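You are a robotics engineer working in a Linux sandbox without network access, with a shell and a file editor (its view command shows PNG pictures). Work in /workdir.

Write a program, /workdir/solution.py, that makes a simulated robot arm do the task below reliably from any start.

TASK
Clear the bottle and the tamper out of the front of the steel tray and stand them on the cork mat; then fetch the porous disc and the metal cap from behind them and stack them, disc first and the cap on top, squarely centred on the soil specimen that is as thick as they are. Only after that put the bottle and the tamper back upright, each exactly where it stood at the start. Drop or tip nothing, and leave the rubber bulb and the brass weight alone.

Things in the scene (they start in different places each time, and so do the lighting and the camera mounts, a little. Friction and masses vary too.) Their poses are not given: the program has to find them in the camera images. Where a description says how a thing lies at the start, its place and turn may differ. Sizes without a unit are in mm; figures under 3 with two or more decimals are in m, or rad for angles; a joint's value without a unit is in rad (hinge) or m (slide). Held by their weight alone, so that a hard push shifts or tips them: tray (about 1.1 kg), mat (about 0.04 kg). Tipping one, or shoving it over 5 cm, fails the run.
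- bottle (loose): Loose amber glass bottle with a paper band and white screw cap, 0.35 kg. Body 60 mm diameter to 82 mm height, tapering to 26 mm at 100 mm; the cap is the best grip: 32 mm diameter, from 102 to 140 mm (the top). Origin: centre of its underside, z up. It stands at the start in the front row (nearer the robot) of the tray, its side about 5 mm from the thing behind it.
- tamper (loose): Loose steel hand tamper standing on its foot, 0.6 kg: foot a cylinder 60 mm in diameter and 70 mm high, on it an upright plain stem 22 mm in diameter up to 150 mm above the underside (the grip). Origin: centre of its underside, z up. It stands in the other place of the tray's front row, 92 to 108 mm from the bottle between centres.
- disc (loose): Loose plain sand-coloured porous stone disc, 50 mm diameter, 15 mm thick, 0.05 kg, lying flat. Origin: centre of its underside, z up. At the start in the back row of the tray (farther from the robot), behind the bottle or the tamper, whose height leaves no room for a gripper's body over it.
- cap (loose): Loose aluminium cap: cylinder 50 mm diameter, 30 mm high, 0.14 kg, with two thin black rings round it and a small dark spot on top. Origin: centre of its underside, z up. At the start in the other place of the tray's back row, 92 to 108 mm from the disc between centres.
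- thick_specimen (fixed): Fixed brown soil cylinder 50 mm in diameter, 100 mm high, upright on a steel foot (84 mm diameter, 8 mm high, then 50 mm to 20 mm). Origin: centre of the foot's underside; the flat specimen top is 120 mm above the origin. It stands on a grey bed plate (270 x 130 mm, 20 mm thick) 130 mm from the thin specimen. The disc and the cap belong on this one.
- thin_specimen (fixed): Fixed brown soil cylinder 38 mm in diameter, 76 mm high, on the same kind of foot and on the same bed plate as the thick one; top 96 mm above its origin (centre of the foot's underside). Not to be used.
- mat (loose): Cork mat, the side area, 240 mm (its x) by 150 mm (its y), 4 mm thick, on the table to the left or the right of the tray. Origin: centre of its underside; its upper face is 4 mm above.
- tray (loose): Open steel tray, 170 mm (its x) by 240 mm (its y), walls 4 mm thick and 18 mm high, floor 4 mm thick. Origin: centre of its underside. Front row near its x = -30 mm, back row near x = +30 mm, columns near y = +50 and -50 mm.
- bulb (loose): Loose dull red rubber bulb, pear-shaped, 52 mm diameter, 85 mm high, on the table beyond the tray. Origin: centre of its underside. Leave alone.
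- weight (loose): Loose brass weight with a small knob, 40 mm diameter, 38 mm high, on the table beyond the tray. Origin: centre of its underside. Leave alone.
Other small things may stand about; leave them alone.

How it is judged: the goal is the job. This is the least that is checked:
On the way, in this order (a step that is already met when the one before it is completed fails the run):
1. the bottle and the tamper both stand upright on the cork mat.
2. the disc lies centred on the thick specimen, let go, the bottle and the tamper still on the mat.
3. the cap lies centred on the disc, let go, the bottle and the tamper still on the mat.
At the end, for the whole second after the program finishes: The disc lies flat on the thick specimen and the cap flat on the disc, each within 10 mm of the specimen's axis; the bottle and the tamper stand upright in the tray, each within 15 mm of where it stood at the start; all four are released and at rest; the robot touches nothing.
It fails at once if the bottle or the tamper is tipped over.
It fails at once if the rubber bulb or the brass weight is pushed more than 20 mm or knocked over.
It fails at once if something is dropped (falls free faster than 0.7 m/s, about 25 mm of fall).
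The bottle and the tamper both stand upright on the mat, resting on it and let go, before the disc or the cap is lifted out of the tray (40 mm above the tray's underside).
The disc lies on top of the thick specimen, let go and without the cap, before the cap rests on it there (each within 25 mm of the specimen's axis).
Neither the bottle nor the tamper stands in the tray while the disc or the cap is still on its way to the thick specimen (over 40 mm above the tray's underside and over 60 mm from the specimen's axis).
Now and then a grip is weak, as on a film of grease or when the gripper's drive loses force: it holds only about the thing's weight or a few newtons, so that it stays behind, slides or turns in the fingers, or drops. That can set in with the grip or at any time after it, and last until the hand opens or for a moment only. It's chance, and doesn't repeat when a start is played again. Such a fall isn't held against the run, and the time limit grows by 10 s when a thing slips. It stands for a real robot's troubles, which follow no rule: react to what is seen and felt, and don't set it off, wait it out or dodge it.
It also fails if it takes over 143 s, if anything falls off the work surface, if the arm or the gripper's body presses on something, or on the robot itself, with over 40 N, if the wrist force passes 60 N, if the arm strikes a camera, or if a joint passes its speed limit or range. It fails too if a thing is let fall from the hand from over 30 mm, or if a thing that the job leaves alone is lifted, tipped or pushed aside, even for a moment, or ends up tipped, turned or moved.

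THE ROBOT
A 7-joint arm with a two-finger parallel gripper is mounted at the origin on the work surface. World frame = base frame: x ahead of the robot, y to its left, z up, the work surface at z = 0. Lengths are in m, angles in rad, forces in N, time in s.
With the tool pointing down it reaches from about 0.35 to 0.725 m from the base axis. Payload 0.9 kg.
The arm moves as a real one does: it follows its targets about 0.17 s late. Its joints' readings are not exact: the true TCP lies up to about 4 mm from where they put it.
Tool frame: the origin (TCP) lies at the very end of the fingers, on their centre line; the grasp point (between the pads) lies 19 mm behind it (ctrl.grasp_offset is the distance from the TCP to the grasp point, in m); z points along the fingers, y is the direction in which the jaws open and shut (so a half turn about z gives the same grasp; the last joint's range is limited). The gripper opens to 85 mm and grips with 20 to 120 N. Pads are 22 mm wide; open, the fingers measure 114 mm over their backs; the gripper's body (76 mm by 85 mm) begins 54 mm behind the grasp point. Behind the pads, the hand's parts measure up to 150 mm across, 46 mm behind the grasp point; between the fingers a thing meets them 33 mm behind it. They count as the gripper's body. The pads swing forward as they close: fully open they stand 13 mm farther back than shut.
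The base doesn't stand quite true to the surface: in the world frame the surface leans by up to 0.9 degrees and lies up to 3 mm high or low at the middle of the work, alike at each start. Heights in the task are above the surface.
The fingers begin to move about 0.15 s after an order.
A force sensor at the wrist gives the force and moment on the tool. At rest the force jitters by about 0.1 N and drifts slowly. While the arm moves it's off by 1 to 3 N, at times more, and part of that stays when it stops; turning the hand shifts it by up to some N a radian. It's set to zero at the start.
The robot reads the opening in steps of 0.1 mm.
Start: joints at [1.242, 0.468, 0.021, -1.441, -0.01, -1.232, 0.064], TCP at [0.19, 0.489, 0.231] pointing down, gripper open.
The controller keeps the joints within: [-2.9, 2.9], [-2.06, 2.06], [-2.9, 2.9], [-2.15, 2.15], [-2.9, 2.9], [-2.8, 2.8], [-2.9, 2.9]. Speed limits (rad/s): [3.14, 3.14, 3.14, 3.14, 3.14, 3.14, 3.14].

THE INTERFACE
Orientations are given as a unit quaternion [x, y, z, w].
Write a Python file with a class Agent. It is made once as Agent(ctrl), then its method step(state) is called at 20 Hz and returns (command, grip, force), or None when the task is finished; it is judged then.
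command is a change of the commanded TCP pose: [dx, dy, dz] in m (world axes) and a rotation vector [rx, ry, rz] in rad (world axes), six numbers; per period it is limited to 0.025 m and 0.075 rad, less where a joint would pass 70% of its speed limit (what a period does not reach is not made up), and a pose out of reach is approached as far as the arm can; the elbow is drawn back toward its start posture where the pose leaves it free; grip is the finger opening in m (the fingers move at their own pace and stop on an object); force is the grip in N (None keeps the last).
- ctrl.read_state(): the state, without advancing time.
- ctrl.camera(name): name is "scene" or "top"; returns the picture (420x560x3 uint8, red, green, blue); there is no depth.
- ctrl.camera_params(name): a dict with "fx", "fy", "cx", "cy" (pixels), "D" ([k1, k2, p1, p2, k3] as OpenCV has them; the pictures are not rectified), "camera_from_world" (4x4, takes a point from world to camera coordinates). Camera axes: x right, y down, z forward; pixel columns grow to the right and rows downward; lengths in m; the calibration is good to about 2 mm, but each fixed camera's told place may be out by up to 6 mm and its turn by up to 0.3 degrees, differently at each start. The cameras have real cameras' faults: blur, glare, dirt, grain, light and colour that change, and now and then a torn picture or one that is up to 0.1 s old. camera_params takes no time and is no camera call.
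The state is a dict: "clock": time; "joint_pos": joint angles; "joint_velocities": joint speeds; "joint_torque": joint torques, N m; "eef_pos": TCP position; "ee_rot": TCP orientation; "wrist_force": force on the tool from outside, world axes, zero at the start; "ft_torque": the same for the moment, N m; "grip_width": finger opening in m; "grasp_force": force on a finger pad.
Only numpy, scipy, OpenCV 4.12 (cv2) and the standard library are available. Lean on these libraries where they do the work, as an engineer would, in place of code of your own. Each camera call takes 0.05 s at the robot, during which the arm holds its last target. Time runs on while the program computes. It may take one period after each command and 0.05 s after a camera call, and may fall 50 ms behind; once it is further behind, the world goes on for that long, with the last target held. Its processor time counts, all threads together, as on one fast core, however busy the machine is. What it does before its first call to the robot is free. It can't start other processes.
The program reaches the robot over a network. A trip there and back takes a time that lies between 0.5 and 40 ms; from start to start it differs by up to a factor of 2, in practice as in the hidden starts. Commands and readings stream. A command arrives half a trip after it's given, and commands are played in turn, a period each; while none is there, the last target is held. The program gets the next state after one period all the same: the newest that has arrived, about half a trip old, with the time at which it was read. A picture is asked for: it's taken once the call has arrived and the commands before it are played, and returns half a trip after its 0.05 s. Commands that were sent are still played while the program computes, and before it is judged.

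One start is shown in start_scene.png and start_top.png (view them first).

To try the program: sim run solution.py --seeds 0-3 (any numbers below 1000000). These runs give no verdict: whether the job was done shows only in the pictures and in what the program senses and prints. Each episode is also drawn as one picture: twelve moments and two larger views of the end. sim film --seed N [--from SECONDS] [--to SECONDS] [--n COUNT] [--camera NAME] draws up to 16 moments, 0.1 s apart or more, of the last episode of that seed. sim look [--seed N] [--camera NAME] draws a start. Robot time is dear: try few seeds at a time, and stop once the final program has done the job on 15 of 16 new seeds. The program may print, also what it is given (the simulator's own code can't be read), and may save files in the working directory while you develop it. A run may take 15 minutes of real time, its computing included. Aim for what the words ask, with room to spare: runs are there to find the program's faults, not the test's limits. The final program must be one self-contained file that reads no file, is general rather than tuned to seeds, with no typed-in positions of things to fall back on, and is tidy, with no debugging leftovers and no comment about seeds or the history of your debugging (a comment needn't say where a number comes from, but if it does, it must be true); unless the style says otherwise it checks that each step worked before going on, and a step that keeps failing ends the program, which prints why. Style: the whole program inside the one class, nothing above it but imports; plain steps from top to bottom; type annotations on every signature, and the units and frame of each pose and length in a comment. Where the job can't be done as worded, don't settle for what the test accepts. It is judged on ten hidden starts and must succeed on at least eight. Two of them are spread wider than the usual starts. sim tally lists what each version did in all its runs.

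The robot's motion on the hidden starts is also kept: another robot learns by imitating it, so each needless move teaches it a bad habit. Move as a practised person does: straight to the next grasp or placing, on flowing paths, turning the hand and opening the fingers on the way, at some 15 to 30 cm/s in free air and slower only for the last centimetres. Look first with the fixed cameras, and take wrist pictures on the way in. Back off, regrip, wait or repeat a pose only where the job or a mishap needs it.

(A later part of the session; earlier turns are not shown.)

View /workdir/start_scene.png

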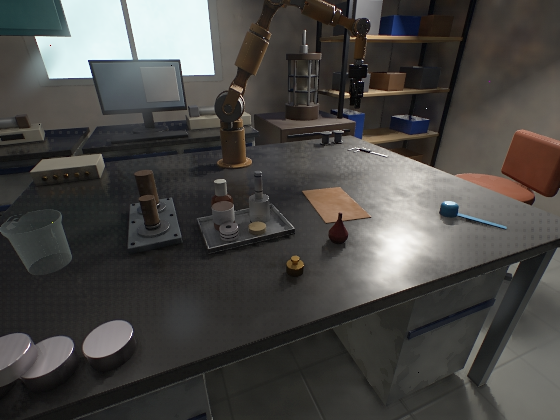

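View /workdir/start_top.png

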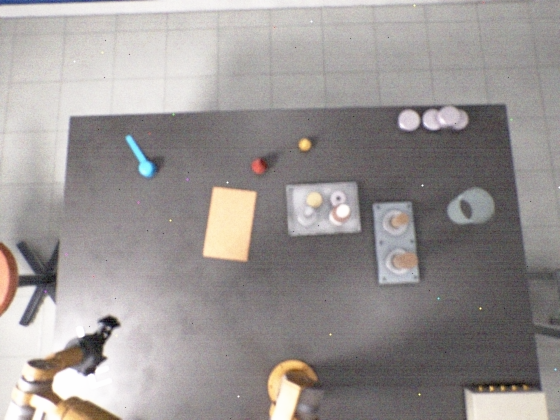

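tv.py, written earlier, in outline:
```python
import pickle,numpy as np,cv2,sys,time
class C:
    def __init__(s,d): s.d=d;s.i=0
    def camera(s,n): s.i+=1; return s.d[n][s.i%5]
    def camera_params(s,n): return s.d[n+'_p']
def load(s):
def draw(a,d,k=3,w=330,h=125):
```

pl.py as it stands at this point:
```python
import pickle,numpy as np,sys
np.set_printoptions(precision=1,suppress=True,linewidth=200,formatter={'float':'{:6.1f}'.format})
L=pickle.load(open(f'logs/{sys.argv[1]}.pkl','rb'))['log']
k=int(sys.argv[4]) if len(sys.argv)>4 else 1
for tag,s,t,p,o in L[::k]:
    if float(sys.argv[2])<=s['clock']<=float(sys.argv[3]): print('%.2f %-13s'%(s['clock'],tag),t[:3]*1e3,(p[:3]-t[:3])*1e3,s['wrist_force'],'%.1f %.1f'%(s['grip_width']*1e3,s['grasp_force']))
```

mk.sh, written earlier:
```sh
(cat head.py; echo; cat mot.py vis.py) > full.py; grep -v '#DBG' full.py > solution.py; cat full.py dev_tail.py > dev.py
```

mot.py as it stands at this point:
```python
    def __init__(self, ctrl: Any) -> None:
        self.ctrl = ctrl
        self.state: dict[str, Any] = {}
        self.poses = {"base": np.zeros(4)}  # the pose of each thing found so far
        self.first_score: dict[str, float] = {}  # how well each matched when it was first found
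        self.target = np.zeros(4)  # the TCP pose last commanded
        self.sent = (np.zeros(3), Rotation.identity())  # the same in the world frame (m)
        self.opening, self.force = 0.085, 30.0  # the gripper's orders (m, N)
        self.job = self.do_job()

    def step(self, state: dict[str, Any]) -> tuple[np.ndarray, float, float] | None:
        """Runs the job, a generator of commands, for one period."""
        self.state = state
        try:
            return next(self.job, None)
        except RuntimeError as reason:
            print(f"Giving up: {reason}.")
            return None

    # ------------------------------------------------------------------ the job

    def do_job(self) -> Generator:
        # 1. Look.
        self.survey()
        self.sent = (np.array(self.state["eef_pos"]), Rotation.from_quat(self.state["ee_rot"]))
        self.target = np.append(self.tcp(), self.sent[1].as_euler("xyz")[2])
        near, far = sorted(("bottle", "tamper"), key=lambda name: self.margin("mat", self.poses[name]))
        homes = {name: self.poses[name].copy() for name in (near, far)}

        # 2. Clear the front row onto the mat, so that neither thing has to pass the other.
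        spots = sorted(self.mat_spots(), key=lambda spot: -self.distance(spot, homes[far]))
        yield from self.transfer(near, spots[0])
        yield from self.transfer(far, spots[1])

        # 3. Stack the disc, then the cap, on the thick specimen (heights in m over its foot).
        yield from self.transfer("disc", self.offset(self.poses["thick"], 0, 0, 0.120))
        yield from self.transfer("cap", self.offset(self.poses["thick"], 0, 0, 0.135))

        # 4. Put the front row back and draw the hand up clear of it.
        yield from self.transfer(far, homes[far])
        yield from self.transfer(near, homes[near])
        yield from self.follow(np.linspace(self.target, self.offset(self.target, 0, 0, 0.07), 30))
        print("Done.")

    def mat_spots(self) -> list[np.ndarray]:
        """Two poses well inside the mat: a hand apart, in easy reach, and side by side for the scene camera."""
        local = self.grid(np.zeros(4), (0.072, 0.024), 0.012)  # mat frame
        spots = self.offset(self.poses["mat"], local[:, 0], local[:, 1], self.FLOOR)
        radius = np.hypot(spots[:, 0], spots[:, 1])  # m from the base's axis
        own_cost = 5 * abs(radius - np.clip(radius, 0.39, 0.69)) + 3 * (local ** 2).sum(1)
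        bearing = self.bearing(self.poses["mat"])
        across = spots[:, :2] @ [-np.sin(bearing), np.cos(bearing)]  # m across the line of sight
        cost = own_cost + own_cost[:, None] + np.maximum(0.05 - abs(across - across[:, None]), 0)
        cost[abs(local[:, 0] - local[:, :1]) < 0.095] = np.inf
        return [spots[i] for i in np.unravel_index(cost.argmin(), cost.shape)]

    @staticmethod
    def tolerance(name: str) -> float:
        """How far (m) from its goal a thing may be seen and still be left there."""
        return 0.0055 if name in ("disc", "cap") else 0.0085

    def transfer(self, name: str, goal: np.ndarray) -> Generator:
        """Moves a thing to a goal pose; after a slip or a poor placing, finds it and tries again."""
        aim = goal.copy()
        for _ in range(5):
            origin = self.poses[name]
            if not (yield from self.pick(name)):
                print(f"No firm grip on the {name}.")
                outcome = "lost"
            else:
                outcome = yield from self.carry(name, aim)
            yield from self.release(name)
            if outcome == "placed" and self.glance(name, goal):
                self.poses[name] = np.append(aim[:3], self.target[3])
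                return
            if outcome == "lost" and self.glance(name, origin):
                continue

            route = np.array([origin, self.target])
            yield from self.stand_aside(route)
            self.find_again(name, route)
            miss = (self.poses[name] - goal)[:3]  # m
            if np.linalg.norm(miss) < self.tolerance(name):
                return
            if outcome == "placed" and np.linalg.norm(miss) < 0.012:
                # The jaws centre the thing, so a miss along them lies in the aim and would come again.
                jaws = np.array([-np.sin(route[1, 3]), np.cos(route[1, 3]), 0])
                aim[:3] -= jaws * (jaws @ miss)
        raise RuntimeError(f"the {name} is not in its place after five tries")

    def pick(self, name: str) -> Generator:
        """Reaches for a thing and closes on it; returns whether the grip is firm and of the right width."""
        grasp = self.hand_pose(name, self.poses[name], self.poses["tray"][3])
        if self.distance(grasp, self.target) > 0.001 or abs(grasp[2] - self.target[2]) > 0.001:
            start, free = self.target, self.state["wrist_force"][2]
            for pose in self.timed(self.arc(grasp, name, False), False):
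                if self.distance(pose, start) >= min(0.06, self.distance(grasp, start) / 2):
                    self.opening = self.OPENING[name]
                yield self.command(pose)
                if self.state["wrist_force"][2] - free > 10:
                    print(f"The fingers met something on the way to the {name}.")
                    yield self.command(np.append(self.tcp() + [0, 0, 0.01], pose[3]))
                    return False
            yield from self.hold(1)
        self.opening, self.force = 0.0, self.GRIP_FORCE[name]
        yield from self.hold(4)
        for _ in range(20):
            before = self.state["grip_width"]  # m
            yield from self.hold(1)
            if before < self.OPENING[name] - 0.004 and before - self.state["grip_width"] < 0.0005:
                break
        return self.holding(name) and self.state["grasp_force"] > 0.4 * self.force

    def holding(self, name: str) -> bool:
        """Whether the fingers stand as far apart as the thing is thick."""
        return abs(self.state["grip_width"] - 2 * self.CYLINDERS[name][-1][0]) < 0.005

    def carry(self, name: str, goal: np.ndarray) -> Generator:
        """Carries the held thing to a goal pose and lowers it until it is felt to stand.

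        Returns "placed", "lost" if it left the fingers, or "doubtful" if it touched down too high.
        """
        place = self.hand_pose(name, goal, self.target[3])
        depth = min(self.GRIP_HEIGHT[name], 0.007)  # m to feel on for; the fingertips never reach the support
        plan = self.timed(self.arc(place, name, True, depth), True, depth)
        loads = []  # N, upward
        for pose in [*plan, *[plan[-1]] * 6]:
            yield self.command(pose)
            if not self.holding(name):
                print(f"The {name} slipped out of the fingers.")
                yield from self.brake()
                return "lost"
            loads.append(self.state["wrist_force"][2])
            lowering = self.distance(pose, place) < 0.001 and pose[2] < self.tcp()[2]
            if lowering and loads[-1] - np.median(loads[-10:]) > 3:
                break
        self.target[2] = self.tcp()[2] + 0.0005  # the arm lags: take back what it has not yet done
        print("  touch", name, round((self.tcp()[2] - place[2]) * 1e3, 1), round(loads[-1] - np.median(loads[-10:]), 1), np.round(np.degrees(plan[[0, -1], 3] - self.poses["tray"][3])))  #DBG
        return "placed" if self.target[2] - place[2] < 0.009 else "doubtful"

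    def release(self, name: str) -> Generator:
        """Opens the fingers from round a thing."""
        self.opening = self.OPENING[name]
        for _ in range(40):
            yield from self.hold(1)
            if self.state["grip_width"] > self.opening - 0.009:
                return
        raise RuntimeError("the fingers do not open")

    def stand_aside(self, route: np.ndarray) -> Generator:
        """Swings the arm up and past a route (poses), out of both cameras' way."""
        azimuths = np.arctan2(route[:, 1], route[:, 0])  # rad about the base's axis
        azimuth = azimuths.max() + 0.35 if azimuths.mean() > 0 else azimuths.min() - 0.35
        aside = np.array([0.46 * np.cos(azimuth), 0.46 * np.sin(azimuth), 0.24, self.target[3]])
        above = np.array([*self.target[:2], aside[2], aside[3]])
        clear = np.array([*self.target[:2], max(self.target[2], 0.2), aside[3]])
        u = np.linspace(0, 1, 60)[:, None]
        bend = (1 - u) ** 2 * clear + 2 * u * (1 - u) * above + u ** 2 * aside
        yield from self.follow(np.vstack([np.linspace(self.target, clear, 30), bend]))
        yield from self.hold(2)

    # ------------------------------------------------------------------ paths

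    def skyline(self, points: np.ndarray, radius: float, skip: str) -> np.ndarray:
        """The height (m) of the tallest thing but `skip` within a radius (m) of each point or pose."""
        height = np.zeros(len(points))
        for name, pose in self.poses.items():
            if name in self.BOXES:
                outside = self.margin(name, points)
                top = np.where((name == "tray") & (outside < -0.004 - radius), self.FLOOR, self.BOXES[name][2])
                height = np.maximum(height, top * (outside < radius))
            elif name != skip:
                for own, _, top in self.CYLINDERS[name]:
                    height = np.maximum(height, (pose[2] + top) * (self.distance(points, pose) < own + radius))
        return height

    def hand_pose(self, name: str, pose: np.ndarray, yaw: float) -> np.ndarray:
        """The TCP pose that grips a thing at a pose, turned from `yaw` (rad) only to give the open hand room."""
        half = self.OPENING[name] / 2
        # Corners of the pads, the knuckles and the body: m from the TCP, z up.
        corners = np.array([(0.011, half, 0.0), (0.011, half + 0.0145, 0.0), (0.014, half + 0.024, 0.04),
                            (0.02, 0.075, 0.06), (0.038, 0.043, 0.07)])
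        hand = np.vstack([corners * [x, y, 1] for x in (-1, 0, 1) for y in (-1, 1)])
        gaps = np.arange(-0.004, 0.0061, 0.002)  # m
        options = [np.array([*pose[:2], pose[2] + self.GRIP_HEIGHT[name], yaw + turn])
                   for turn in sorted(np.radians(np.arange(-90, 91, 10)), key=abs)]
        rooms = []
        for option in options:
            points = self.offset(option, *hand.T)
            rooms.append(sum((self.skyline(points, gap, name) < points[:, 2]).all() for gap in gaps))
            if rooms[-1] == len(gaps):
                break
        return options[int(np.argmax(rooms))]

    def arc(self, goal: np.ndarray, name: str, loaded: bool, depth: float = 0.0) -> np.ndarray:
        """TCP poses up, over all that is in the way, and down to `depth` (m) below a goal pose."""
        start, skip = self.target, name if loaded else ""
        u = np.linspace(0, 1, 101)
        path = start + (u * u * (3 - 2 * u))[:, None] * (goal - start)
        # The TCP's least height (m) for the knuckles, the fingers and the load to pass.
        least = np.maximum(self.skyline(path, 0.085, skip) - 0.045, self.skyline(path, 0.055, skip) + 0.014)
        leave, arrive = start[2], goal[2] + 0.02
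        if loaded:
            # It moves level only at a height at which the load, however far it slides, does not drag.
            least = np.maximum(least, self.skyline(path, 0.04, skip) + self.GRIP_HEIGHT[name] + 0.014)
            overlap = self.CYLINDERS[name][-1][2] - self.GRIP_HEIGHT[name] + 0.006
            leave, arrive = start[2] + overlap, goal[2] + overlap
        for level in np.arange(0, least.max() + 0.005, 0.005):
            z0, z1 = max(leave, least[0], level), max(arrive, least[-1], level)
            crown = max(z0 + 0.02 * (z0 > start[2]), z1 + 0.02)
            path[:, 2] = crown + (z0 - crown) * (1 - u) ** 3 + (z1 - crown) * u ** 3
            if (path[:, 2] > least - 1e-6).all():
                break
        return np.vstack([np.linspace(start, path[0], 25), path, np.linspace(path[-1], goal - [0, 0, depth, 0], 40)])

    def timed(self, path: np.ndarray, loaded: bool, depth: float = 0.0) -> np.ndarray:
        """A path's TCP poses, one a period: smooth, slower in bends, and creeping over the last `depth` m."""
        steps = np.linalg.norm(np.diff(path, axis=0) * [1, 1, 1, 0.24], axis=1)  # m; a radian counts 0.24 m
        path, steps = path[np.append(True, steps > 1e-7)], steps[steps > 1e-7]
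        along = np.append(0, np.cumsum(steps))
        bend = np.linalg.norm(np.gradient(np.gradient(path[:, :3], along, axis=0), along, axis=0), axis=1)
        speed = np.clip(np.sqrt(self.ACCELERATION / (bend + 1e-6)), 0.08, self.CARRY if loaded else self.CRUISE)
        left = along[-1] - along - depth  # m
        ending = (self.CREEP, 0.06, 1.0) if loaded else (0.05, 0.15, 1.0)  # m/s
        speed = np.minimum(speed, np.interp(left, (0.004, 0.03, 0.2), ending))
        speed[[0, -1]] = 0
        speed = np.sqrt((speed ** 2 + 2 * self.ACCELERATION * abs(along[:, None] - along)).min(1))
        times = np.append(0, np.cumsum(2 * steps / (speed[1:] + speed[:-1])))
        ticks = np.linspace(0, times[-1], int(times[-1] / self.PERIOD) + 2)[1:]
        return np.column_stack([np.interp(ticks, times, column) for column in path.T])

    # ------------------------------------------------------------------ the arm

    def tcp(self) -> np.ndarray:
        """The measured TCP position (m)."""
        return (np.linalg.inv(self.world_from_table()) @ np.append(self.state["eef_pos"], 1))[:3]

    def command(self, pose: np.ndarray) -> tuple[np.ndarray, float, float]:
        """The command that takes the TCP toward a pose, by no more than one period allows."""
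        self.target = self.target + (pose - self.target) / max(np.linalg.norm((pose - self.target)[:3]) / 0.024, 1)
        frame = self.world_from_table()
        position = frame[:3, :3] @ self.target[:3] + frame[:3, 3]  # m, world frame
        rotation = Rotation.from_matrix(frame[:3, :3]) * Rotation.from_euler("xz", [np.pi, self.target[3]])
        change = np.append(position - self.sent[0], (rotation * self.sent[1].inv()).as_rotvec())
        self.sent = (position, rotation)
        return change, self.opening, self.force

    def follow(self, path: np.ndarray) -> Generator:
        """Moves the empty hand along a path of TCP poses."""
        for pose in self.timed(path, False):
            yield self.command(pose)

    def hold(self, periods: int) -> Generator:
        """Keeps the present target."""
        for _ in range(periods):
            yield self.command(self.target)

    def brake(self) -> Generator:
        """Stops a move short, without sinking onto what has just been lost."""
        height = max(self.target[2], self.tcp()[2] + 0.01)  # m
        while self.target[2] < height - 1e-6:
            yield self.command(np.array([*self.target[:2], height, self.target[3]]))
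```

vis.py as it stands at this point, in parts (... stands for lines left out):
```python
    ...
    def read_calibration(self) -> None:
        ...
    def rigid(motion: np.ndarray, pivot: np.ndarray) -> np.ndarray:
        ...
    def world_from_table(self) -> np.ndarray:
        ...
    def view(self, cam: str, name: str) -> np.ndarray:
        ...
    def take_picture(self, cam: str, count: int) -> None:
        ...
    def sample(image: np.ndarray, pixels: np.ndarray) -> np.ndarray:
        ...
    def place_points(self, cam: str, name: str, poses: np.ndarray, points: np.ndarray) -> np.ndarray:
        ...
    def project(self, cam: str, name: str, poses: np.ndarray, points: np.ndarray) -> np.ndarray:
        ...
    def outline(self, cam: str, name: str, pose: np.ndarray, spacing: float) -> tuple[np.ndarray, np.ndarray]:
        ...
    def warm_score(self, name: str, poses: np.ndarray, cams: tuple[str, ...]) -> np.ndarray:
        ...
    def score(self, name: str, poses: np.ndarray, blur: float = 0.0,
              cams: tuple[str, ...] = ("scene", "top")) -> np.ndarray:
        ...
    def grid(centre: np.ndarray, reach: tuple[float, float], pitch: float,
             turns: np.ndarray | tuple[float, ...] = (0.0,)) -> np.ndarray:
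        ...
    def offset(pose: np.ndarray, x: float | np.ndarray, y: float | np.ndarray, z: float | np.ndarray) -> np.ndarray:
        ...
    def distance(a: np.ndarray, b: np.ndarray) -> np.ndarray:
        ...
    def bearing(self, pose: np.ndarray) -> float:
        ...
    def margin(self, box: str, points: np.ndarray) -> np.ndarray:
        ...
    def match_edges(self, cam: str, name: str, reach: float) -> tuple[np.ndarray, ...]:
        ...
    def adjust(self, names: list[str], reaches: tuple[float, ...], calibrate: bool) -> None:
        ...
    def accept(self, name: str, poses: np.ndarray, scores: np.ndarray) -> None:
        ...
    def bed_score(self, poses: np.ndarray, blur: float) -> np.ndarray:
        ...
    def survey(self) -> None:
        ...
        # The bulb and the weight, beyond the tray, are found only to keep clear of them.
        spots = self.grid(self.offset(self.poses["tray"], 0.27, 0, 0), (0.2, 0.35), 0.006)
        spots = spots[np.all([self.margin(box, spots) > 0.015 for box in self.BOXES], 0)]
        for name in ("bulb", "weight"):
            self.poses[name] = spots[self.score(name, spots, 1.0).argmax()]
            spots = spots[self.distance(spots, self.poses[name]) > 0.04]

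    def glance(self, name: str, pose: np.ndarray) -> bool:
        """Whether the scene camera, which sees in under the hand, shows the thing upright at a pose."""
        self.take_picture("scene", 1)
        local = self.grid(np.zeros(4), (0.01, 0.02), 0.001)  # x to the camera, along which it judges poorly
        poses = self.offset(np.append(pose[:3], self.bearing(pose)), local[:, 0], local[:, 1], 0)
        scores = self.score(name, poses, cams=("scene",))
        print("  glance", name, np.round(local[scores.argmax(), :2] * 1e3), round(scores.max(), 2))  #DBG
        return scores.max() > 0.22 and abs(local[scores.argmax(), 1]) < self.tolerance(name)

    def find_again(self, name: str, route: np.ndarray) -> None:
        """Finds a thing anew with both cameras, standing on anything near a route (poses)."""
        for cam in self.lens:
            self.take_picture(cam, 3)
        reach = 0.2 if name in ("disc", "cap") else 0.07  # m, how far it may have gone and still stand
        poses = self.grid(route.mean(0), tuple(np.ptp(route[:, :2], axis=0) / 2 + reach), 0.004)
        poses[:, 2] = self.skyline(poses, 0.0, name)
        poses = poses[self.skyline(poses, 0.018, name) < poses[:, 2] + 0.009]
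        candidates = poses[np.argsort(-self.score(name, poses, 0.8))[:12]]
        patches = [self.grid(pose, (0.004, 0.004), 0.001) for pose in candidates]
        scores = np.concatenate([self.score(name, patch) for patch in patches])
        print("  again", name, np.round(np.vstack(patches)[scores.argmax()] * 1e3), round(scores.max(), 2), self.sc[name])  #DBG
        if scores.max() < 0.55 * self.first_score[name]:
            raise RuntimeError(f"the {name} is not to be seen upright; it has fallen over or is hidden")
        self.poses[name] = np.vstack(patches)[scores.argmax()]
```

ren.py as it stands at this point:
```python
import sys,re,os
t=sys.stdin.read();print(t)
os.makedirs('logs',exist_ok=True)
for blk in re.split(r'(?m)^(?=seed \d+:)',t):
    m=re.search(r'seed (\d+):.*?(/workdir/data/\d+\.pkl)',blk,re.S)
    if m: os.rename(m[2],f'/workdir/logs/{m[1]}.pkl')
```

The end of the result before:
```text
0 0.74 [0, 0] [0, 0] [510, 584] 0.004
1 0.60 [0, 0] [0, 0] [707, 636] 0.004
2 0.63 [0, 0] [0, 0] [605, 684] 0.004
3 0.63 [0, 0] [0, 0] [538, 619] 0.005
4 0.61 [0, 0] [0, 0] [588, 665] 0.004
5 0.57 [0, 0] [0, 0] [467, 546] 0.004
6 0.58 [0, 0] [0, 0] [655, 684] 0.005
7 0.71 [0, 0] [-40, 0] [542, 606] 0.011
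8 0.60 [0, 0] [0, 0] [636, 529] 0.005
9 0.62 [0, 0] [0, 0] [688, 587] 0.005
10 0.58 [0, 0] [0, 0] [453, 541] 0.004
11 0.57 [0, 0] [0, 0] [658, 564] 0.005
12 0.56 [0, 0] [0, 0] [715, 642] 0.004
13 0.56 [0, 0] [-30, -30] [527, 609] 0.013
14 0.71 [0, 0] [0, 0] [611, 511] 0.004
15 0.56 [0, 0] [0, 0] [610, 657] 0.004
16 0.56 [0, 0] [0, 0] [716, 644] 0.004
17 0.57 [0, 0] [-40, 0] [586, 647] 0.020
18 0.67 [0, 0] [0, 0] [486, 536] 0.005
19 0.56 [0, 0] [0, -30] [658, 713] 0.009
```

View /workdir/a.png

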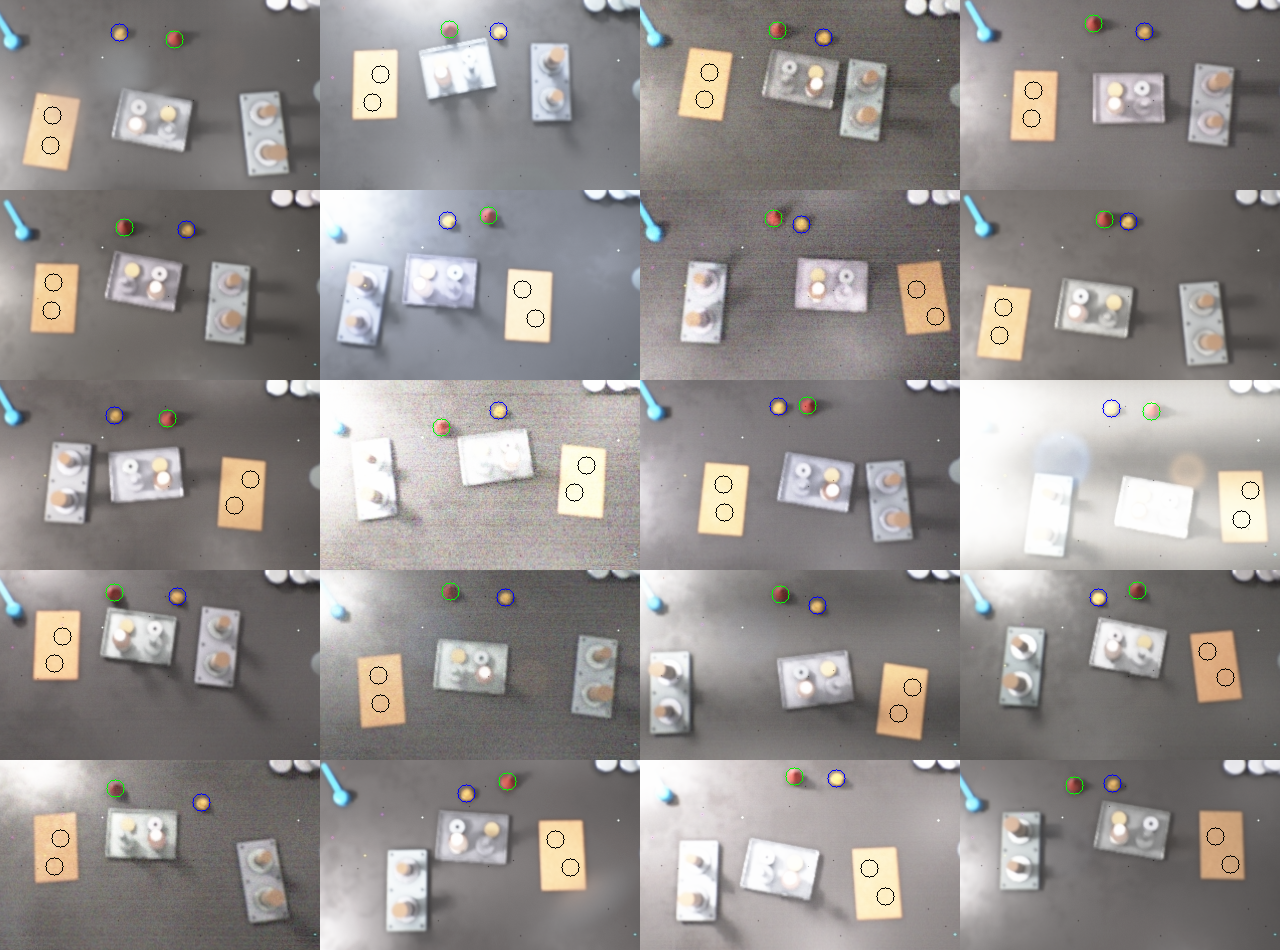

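```bash
cd /workdir; python3 - <<'E'
m=open('mot.py').read()
m=m.replace("(0.072, 0.024), 0.012)","(0.078, 0.033), 0.0065)").replace("""        own_cost = 5 * abs(radius - np.clip(radius, 0.39, 0.69)) + 3 * (local ** 2).sum(1)
""","""        own_cost = (10 * abs(radius - np.clip(radius, 0.38, 0.705)) + 3 * (local ** 2).sum(1)
                    + 2 * np.maximum(self.margin("mat", spots) + 0.05, 0))
""").replace("""        cost[abs(local[:, 0] - local[:, :1]) < 0.095] = np.inf
""","""        apart = abs(local[:, 0] - local[:, :1])  # m along the mat
        cost += np.where(apart < 0.08, np.inf, 2 * np.maximum(0.1 - apart, 0))
""")
open('mot.py','w').write(m)
E
sh mk.sh; sim run dev.py --seeds 13,16,17,19 | python3 ren.py
```

```text
seed 13: ran (46.09 s, 0.69 s of it while the program computed)
  peaks (forces smoothed over 0.04 s; joint_speed as a share of its limit): {'wrist_N': 20.34, 'joint_speed': 0.19}
  printed:
      touch tamper -0.0 10.7 [0. 0.]
      glance tamper [ 6. -2.] 0.39
      touch bottle 0.9 8.6 [0. 0.]
      glance bottle [ 2. -1.] 0.64
      touch disc 1.6 8.5 [-30. -30.]
      glance disc [-2. -3.] 0.49
      touch cap 1.4 4.6 [0. 0.]
      glance cap [-2. -2.] 0.42
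      touch bottle 0.8 12.8 [0. 0.]
      glance bottle [ 0. -3.] 0.67
      touch tamper 0.4 9.8 [0. 0.]
      glance tamper [ 1. -2.] 0.35
    Done.
    FINAL cap [-1.5 -2.5] 0.61 disc [-1.5 -1.5] 0.37 bottle [-1.5 -3. ] 0.73 tamper [ 1.5 -3.5] 0.35 r_thick 0.585
    /workdir/data/1799217636526776836.pkl
seed 16: ran (45.48 s, 0.68 s of it while the program computed)
  peaks (forces smoothed over 0.04 s; joint_speed as a share of its limit): {'wrist_N': 16.12, 'joint_speed': 0.28}
  printed:
      touch tamper -1.4 5.9 [0. 0.]
      glance tamper [10.  1.] 0.37
      touch bottle -0.0 6.0 [0. 0.]
      glance bottle [1. 1.] 0.68
      touch disc 3.5 11.7 [0. 0.]
      glance disc [-7. -4.] 0.68
      touch cap 3.3 5.6 [0. 0.]
      glance cap [-10.  -3.] 0.33
      touch bottle 2.4 7.5 [0. 0.]
      glance bottle [ 2. -2.] 0.72
      touch tamper 1.9 9.6 [0. 0.]
      glance tamper [ 9. -1.] 0.38
    Done.
    FINAL cap [-4.5 -4. ] 0.57 disc [-5.  -3.5] 0.45 bottle [ 1.  -2.5] 0.76 tamper [ 6.5 -5. ] 0.38 r_thick 0.531
    /workdir/data/1799217635271608686.pkl
seed 17: ran (45.17 s, 0.71 s of it while the program computed)
  peaks (forces smoothed over 0.04 s; joint_speed as a share of its limit): {'wrist_N': 23.23, 'joint_speed': 0.3}
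  printed:
      touch tamper -0.5 7.2 [0. 0.]
      glance tamper [ 1. -2.] 0.68
      touch bottle 1.2 8.3 [0. 0.]
      glance bottle [-3. -1.] 0.71
      touch disc 2.6 16.5 [-40. -40.]
      glance disc [ 0. -1.] 0.41
      touch cap 1.8 4.0 [0. 0.]
      glance cap [-5. -3.] 0.47
      touch bottle 0.9 8.7 [0. 0.]
      glance bottle [ 3. -1.] 0.64
      touch tamper 0.6 8.3 [0. 0.]
      glance tamper [ 3. -1.] 0.55
    Done.
    FINAL cap [-1. -1.] 0.52 disc [ 7.  -5.5] 0.38 bottle [ 1.  -1.5] 0.72 tamper [ 2. -2.] 0.57 r_thick 0.431
    /workdir/data/1799217637834527981.pkl
seed 19: ran (45.92 s, 0.74 s of it while the program computed)
  peaks (forces smoothed over 0.04 s; joint_speed as a share of its limit): {'wrist_N': 13.72, 'joint_speed': 0.22}
  printed:
      touch tamper -1.0 7.3 [0. 0.]
      glance tamper [ 2. -1.] 0.55
      touch bottle 1.2 6.1 [0. 0.]
      glance bottle [-3.  0.] 0.64
      touch disc 1.5 7.7 [0. 0.]
      glance disc [1. 0.] 0.49
      touch cap 7.3 3.7 [-30. -30.]
      glance cap [ 1. -1.] 0.53
      touch bottle 1.3 7.4 [0. 0.]
      glance bottle [0. 0.] 0.68
      touch tamper 1.0 6.2 [0. 0.]
      glance tamper [ 1. -1.] 0.52
    Done.
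    FINAL cap [-0.5  0.5] 0.64 disc [ 8. -6.] 0.25 bottle [-0.5 -0.5] 0.78 tamper [ 3.  -1.5] 0.51 r_thick 0.714
    /workdir/data/1799217637106574263.pkl
seed 13 drawn, picture: /workdir/pics/film_29_13.png
seed 16 drawn, picture: /workdir/pics/film_29_16.png
seed 17 drawn, picture: /workdir/pics/film_29_17.png
seed 19 drawn, picture: /workdir/pics/film_29_19.png
4 run
```

```bash
cd /workdir; cat > t6.py <<'E'
import pickle,numpy as np,cv2,sys
from tv import *
rows=[]
for s in sys.argv[1:]:
    D=pickle.load(open(f'logs/{s}.pkl','rb'));a=Agent(C(D));a.survey()
    P=[p for p in D['pics'][10:] if p[1]=='scene']
    def cr(im,cam):
        c=a.project(cam,'thick',a.poses['thick'],np.array([[0,0,.13]]))[0,0].astype(int)
        return cv2.resize(im[c[1]-30:c[1]+30,c[0]-30:c[0]+30,::-1],None,fx=5,fy=5,interpolation=cv2.INTER_CUBIC)
    rows.append(np.hstack([cr(P[2][2],'scene'),cr(P[3][2],'scene'),cr(P[-1][2],'scene'),cr(D['pics'][-1][2],'top')]));print(s,P[3][0])
cv2.imwrite('a.png',np.vstack(rows))
E
python3 t6.py 13 16 17 19 | tee /tmp/o; t=$(tail -1 /tmp/o | cut -d' ' -f2); python3 pl.py 19 $(python3 -c "print($t-1.5,$t)")
```

View /workdir/a.png

```text
13 28.9083
16 28.8667
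17 28.4083
19 29.1333
27.63               [ 638.7  270.9  199.6] [   3.4  -53.6    3.5] [   0.1   -0.9   -2.5] 48.8 26.1
27.68               [ 638.0  282.9  199.2] [   3.4  -53.6    4.4] [   0.8    0.2   -1.0] 48.8 26.1
27.73               [ 637.3  294.4  198.4] [   3.3  -53.1    5.5] [   0.1   -0.5   -0.8] 48.8 26.1
27.78               [ 636.7  303.9  197.5] [   3.2  -50.7    6.5] [  -0.2   -0.0   -1.3] 48.8 26.1
27.83               [ 636.3  311.4  196.4] [   3.0  -46.3    7.5] [  -0.5   -0.6   -1.2] 49.2 14.7
27.88               [ 635.9  317.1  195.3] [   2.6  -40.1    8.4] [  -0.2   -0.6   -0.7] 49.4 10.0
27.93               [ 635.7  321.3  194.0] [   2.1  -33.0    9.0] [   0.9   -0.1   -1.4] 48.6 26.0
27.98               [ 635.5  324.3  192.4] [   1.5  -25.7    9.6] [   1.2    0.6   -1.8] 48.6 26.0
28.03               [ 635.4  325.0  189.8] [   0.9  -18.0   11.0] [   0.4    0.1   -1.8] 48.6 26.0
28.08               [ 635.4  325.0  187.1] [   0.3  -11.1   12.4] [   0.0   -0.3   -1.8] 48.6 26.0
28.13               [ 635.4  325.0  184.7] [   0.0   -6.0   13.3] [   0.6    0.1   -1.3] 48.6 26.0
28.18               [ 635.4  325.0  182.5] [  -0.1   -2.7   13.4] [  -0.4    0.9   -1.7] 48.6 26.0
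28.23               [ 635.4  325.0  180.4] [  -0.7   -1.4   12.8] [  -1.3    0.3   -2.7] 48.6 26.0
28.28               [ 635.4  325.0  178.5] [  -0.2   -0.5   12.8] [   0.9    0.1   -1.3] 48.6 26.1
28.33               [ 635.4  325.0  176.8] [   0.6    0.2   12.4] [   0.2   -0.6   -1.6] 48.6 26.1
28.38               [ 635.4  325.0  175.1] [   0.6    0.6   11.6] [   0.2   -0.6   -1.5] 48.6 26.1
28.43               [ 635.4  325.0  173.6] [   0.4    0.8   10.5] [   0.3    0.1   -1.6] 48.6 26.1
28.48               [ 635.4  325.0  172.3] [   0.2    1.1    9.4] [  -0.1    0.1   -1.6] 48.6 26.1
28.53               [ 635.4  325.0  171.0] [   0.0    1.2    8.4] [   0.5    0.1   -2.1] 48.6 26.1
28.58               [ 635.4  325.0  169.8] [   0.0    1.0    7.7] [   0.5   -0.3   -2.1] 48.6 26.1
28.63               [ 635.4  325.0  168.7] [   0.1    0.8    7.0] [   0.0   -0.3   -1.8] 48.6 26.1
28.68               [ 635.4  325.0  167.7] [   0.2    0.5    6.5] [   0.3   -0.6   -1.6] 48.6 26.1
28.73               [ 635.4  325.0  166.8] [   0.3    0.4    6.0] [   0.2   -0.6   -1.7] 48.6 26.1
28.78               [ 635.4  325.0  165.9] [   0.2    0.5    5.6] [   0.3   -0.7   -1.7] 48.6 26.1
28.83               [ 635.4  325.0  170.8] [   0.1    0.6   -0.5] [   0.0   -0.6    2.1] 48.6 26.4
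28.88               [ 635.4  325.0  170.8] [   0.4    0.6   -0.6] [  -2.0    0.8    9.8] 48.6 26.9
28.93               [ 635.4  325.0  170.8] [   0.7    0.6   -0.7] [  -1.7   -0.1   10.6] 48.6 27.0
28.98               [ 635.4  325.0  170.8] [   0.7    0.6   -0.7] [  -1.6   -0.1   10.8] 48.6 27.0
29.03               [ 635.4  325.0  170.8] [   0.6    0.5   -1.1] [  -0.7   -0.1   -2.5] 52.1 0.0
29.08               [ 635.4  325.0  170.8] [   0.5    0.5   -1.1] [   0.3   -0.0   -1.2] 59.3 0.0
29.13               [ 635.4  325.0  171.9] [   0.1    0.2   -2.1] [   0.3   -0.3   -0.4] 66.5 0.0
```

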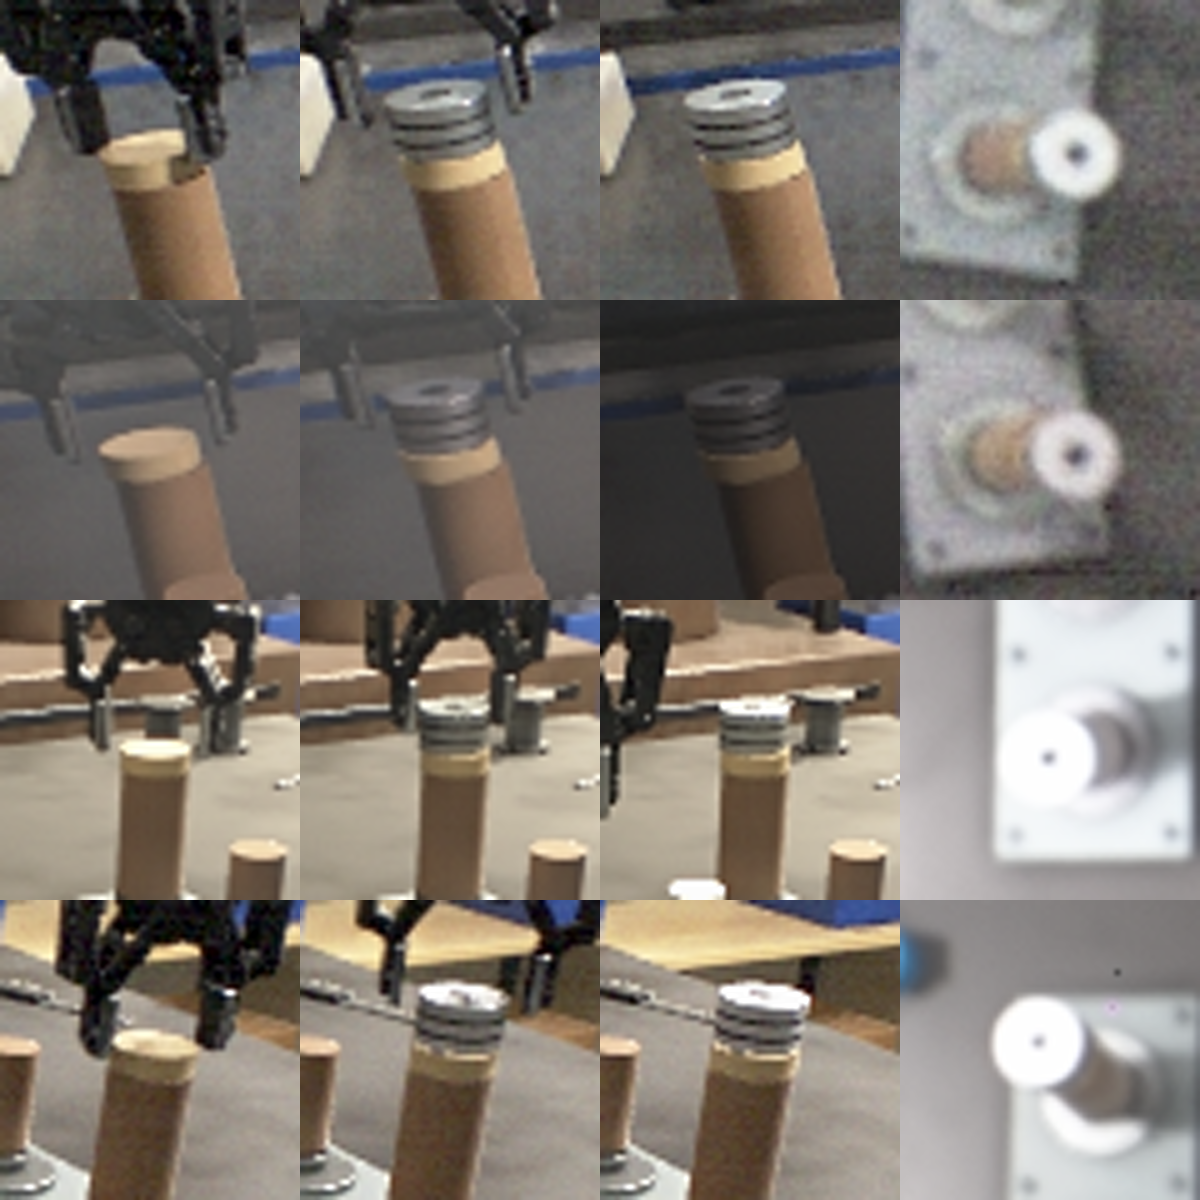

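```bash
cd /workdir; python3 - <<'E'
m=open('mot.py').read()
m=m.replace("        aim = goal.copy()\n","").replace("self.carry(name, aim)","self.carry(name, goal)").replace("np.append(aim[:3], self.target[3])","goal")
a=m.index("            miss = (self.poses");b=m.index('        raise RuntimeError(f"the {name} is not in')
m=m[:a]+'''            if np.linalg.norm((self.poses[name] - goal)[:3]) < self.tolerance(name):
                return
'''+m[b:]
a=m.index("        loads = []");b=m.index("        self.target[2] = self.tcp()[2] + 0.0005")
m=m[:a]+'''        loads = []  # N, upward
        aimed = self.margin("mat", goal) < 0  # on the mat a few millimetres do not matter
        wanted, shift = np.zeros(4), np.zeros(4)  # corrections to the TCP pose: as seen, and as eased in so far
        for pose in [*plan, *[plan[-1]] * 6]:
            shift += 0.5 * (wanted - shift)
            yield self.command(pose + shift)
            if not self.holding(name):
                print(f"The {name} slipped out of the fingers.")
                yield from self.brake()
                return "lost"
            loads.append(self.state["wrist_force"][2])
            if self.distance(pose, place) > 0.001 or pose[2] > self.tcp()[2]:
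                continue  # not yet coming down on the goal
            height = self.tcp()[2] - place[2]  # m
            if loads[-1] - np.median(loads[-10:]) > (3 if height < 0.01 else 5.5):
                break
            if not aimed and height < 0.016:
                miss = self.side_miss(name, self.offset(goal, 0, 0, height))
                aimed = True
                if miss is not None and np.linalg.norm(miss) < 0.01:
                    wanted = -miss
'''+m[b:]
m=m.replace("self.glance(","self.stands_at(")
open('mot.py','w').write(m)
v=open('vis.py').read()
a=v.index("    def glance");b=v.index("    def find_again")
v=v[:a]+'''    def side_miss(self, name: str, pose: np.ndarray) -> np.ndarray | None:
        """How far from a pose the scene camera sees a thing, as a pose difference; None if it is not there.

        That camera sees in under the hand, but judges well only across its line of sight,
        so only that part of the difference is given.
        """
        self.take_picture("scene", 1)
        facing = np.append(pose[:3], self.bearing(pose))
        local = self.grid(np.zeros(4), (0.014, 0.016), 0.001)  # x toward the camera
        scores = self.score(name, self.offset(facing, local[:, 0], local[:, 1], 0), cams=("scene",))
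        print("  glance", name, np.round(local[scores.argmax(), :2] * 1e3), round(scores.max(), 2))  #DBG
        return self.offset(facing, 0, local[scores.argmax(), 1], 0) - facing if scores.max() > 0.2 else None

    def stands_at(self, name: str, pose: np.ndarray) -> bool:
        """Whether a thing is seen upright at a pose; it gets a second picture, as one may be torn."""
        misses = (self.side_miss(name, pose) for _ in range(2))
        return any(miss is not None and np.linalg.norm(miss) < self.tolerance(name) for miss in misses)

'''+v[b:]
open('vis.py','w').write(v)
E
sh mk.sh
sed -i "s/t=sys.stdin.read();print(t)/t=sys.stdin.read();print(re.sub(r'(?m)^.*(pkl|drawn).*\\\\n','',t).replace('\\\\n      ',' | ').replace('glance','g').replace('(forces smoothed over 0.04 s; joint_speed as a share of its limit)',''))/" ren.py
sim run dev.py --seeds 20-25 | python3 ren.py
```

```text
seed 20: ran (42.1 s, 0.72 s of it while the program computed)
  peaks : {'wrist_N': 14.8, 'joint_speed': 0.7}
  printed: | touch bottle -1.3 8.7 [0. 0.] | g bottle [-1. -4.] 0.71 | touch tamper 0.5 12.0 [0. 0.] | g tamper [-5. -4.] 0.61
    The disc slipped out of the fingers. | g disc [-2. -4.] 0.8 | g disc [10. 12.] 0.31 | touch disc 2.8 10.9 [0. 0.] | g disc [-2. -1.] 0.56 | g cap [14.  7.] 0.22 | touch cap 3.0 5.4 [0. 0.] | g cap [  2. -10.] 0.25 | g cap [  3. -10.] 0.34 | again cap [731. 497.   0.  17.] 0.51 0.6
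    No firm grip on the cap. | g cap [-8. -1.] 0.65
    No firm grip on the cap. | g cap [-8. -1.] 0.65
    No firm grip on the cap. | g cap [-8. -1.] 0.65
    No firm grip on the cap. | g cap [-8. -1.] 0.65
    Giving up: the cap is not in its place after five tries.
    FINAL cap [-2. -6.] 0.48 disc [ 5.5 -4. ] 0.20 bottle [-15. -15.] -0.08 tamper [15. 11.] -0.05 r_thick 0.493
seed 21: ran (43.28 s, 0.58 s of it while the program computed)
  peaks : {'wrist_N': 20.3, 'joint_speed': 0.21}
  printed: | touch tamper 0.3 11.0 [0. 0.] | g tamper [-4. -2.] 0.52 | touch bottle 1.4 10.7 [0. 0.] | g bottle [-9. -2.] 0.53 | g disc [-2.  3.] 0.33 | touch disc 1.1 8.8 [0. 0.] | g disc [-3. -4.] 0.57 | g cap [14. -2.] 0.19 | touch cap 7.5 4.5 [0. 0.] | g cap [-5. -2.] 0.42 | g bottle [-7. -3.] 0.56 | touch bottle 0.6 15.1 [0. 0.] | g bottle [-6.  1.] 0.58 | g tamper [ 5. -2.] 0.28 | touch tamper -0.1 19.7 [0. 0.] | g tamper [ 1. -1.] 0.4
    Done.
    FINAL cap [ 0.5 -1.5] 0.53 disc [-0.5  4. ] 0.28 bottle [-2.5  2.5] 0.61 tamper [ 1.5 -1. ] 0.41 r_thick 0.552
seed 22: ran (45.55 s, 0.62 s of it while the program computed)
  peaks : {'wrist_N': 18.47, 'joint_speed': 0.26}
  printed: | touch bottle -0.2 7.1 [0. 0.] | g bottle [-3. -3.] 0.68 | touch tamper 1.7 12.6 [0. 0.] | g tamper [ 0. -4.] 0.52 | g disc [ 9. -5.] 0.32 | touch disc -1.9 0.2 [0. 0.] | g disc [ 3. 14.] 0.28 | g disc [7. 4.] 0.33 | g cap [8. 0.] 0.55 | touch cap 1.2 9.2 [-30. -30.] | g cap [ 1. -1.] 0.67 | g tamper [ 6. -4.] 0.55 | touch tamper 0.3 8.8 [0. 0.] | g tamper [4. 1.] 0.72 | g bottle [ 4. -5.] 0.53 | touch bottle 1.0 10.0 [0. 0.] | g bottle [1. 1.] 0.6
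    Done.
    FINAL cap [-0.5 -0.5] 0.64 disc [-8.5  7.5] 0.13 bottle [1.5 0.5] 0.61 tamper [ 4.  -1.5] 0.75 r_thick 0.700
seed 23: ran (46.41 s, 0.72 s of it while the program computed)
  peaks : {'wrist_N': 15.98, 'joint_speed': 0.17}
  printed: | touch bottle -0.9 9.5 [0. 0.] | g bottle [ 8. -1.] 0.57 | touch tamper -0.6 6.2 [0. 0.] | g tamper [ 5. -2.] 0.65 | g disc [ 5. -4.] 0.49 | touch disc 3.0 9.8 [0. 0.] | g disc [-7.  0.] 0.63
    The cap slipped out of the fingers. | g cap [ 0. -4.] 0.6 | g cap [ 5. -1.] 0.47 | touch cap 2.5 8.1 [0. 0.] | g cap [-7. -3.] 0.52 | g tamper [10. -3.] 0.49 | touch tamper 2.4 14.1 [0. 0.] | g tamper [ 2. -1.] 0.52 | g bottle [ 3. -4.] 0.66 | touch bottle 1.4 9.1 [0. 0.] | g bottle [0. 0.] 0.65
    Done.
    FINAL cap [-3.5 -2.5] 0.68 disc [-1.  -0.5] 0.28 bottle [ 1.5 -0.5] 0.73 tamper [ 2. -1.] 0.51 r_thick 0.574
seed 24: ran (46.49 s, 0.59 s of it while the program computed)
  peaks : {'wrist_N': 21.3, 'joint_speed': 0.19}
  printed: | touch tamper -0.1 11.1 [0. 0.] | g tamper [ 4. -1.] 0.55 | touch bottle 0.9 9.3 [0. 0.] | g bottle [-1.  0.] 0.62
    The disc slipped out of the fingers. | g disc [-2. -2.] 0.65 | g disc [-1. -1.] 0.51 | touch disc 1.2 8.4 [-30. -30.] | g disc [-2.  1.] 0.69 | g cap [12.  0.] 0.45 | touch cap 1.2 9.8 [0. 0.] | g cap [ 1. -2.] 0.46 | g bottle [4. 0.] 0.63 | touch bottle 0.9 12.6 [0. 0.] | g bottle [-1. -1.] 0.7 | g tamper [ 6. -2.] 0.4 | touch tamper 0.6 12.8 [0. 0.] | g tamper [3. 1.] 0.56
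    Done.
    FINAL cap [ 0.  -1.5] 0.66 disc [-1.5  1. ] 0.41 bottle [-0.5 -1. ] 0.73 tamper [ 2.5 -1. ] 0.48 r_thick 0.566
seed 25: ran (44.83 s, 0.63 s of it while the program computed)
  peaks : {'wrist_N': 11.11, 'joint_speed': 0.21}
  printed: | touch tamper -1.0 6.9 [0. 0.] | g tamper [ 7. -2.] 0.43 | touch bottle 0.5 5.4 [0. 0.] | g bottle [2. 0.] 0.69 | g disc [ 5. -3.] 0.66 | touch disc 2.2 9.0 [0. 0.] | g disc [-2. -2.] 0.68 | g cap [ 7. -2.] 0.44 | touch cap 2.4 8.1 [0. 0.] | g cap [-2. -2.] 0.44 | g bottle [ 5. -4.] 0.71 | touch bottle 2.0 4.0 [0. 0.] | g bottle [1. 0.] 0.73 | g tamper [ 7. -3.] 0.47 | touch tamper 1.4 7.5 [0. 0.] | g tamper [ 3. -2.] 0.43
    Done.
    FINAL cap [-2.  -1.5] 0.65 disc [-1.5  0.5] 0.42 bottle [1.5 0.5] 0.78 tamper [ 2. -3.] 0.49 r_thick 0.604
6 run
```

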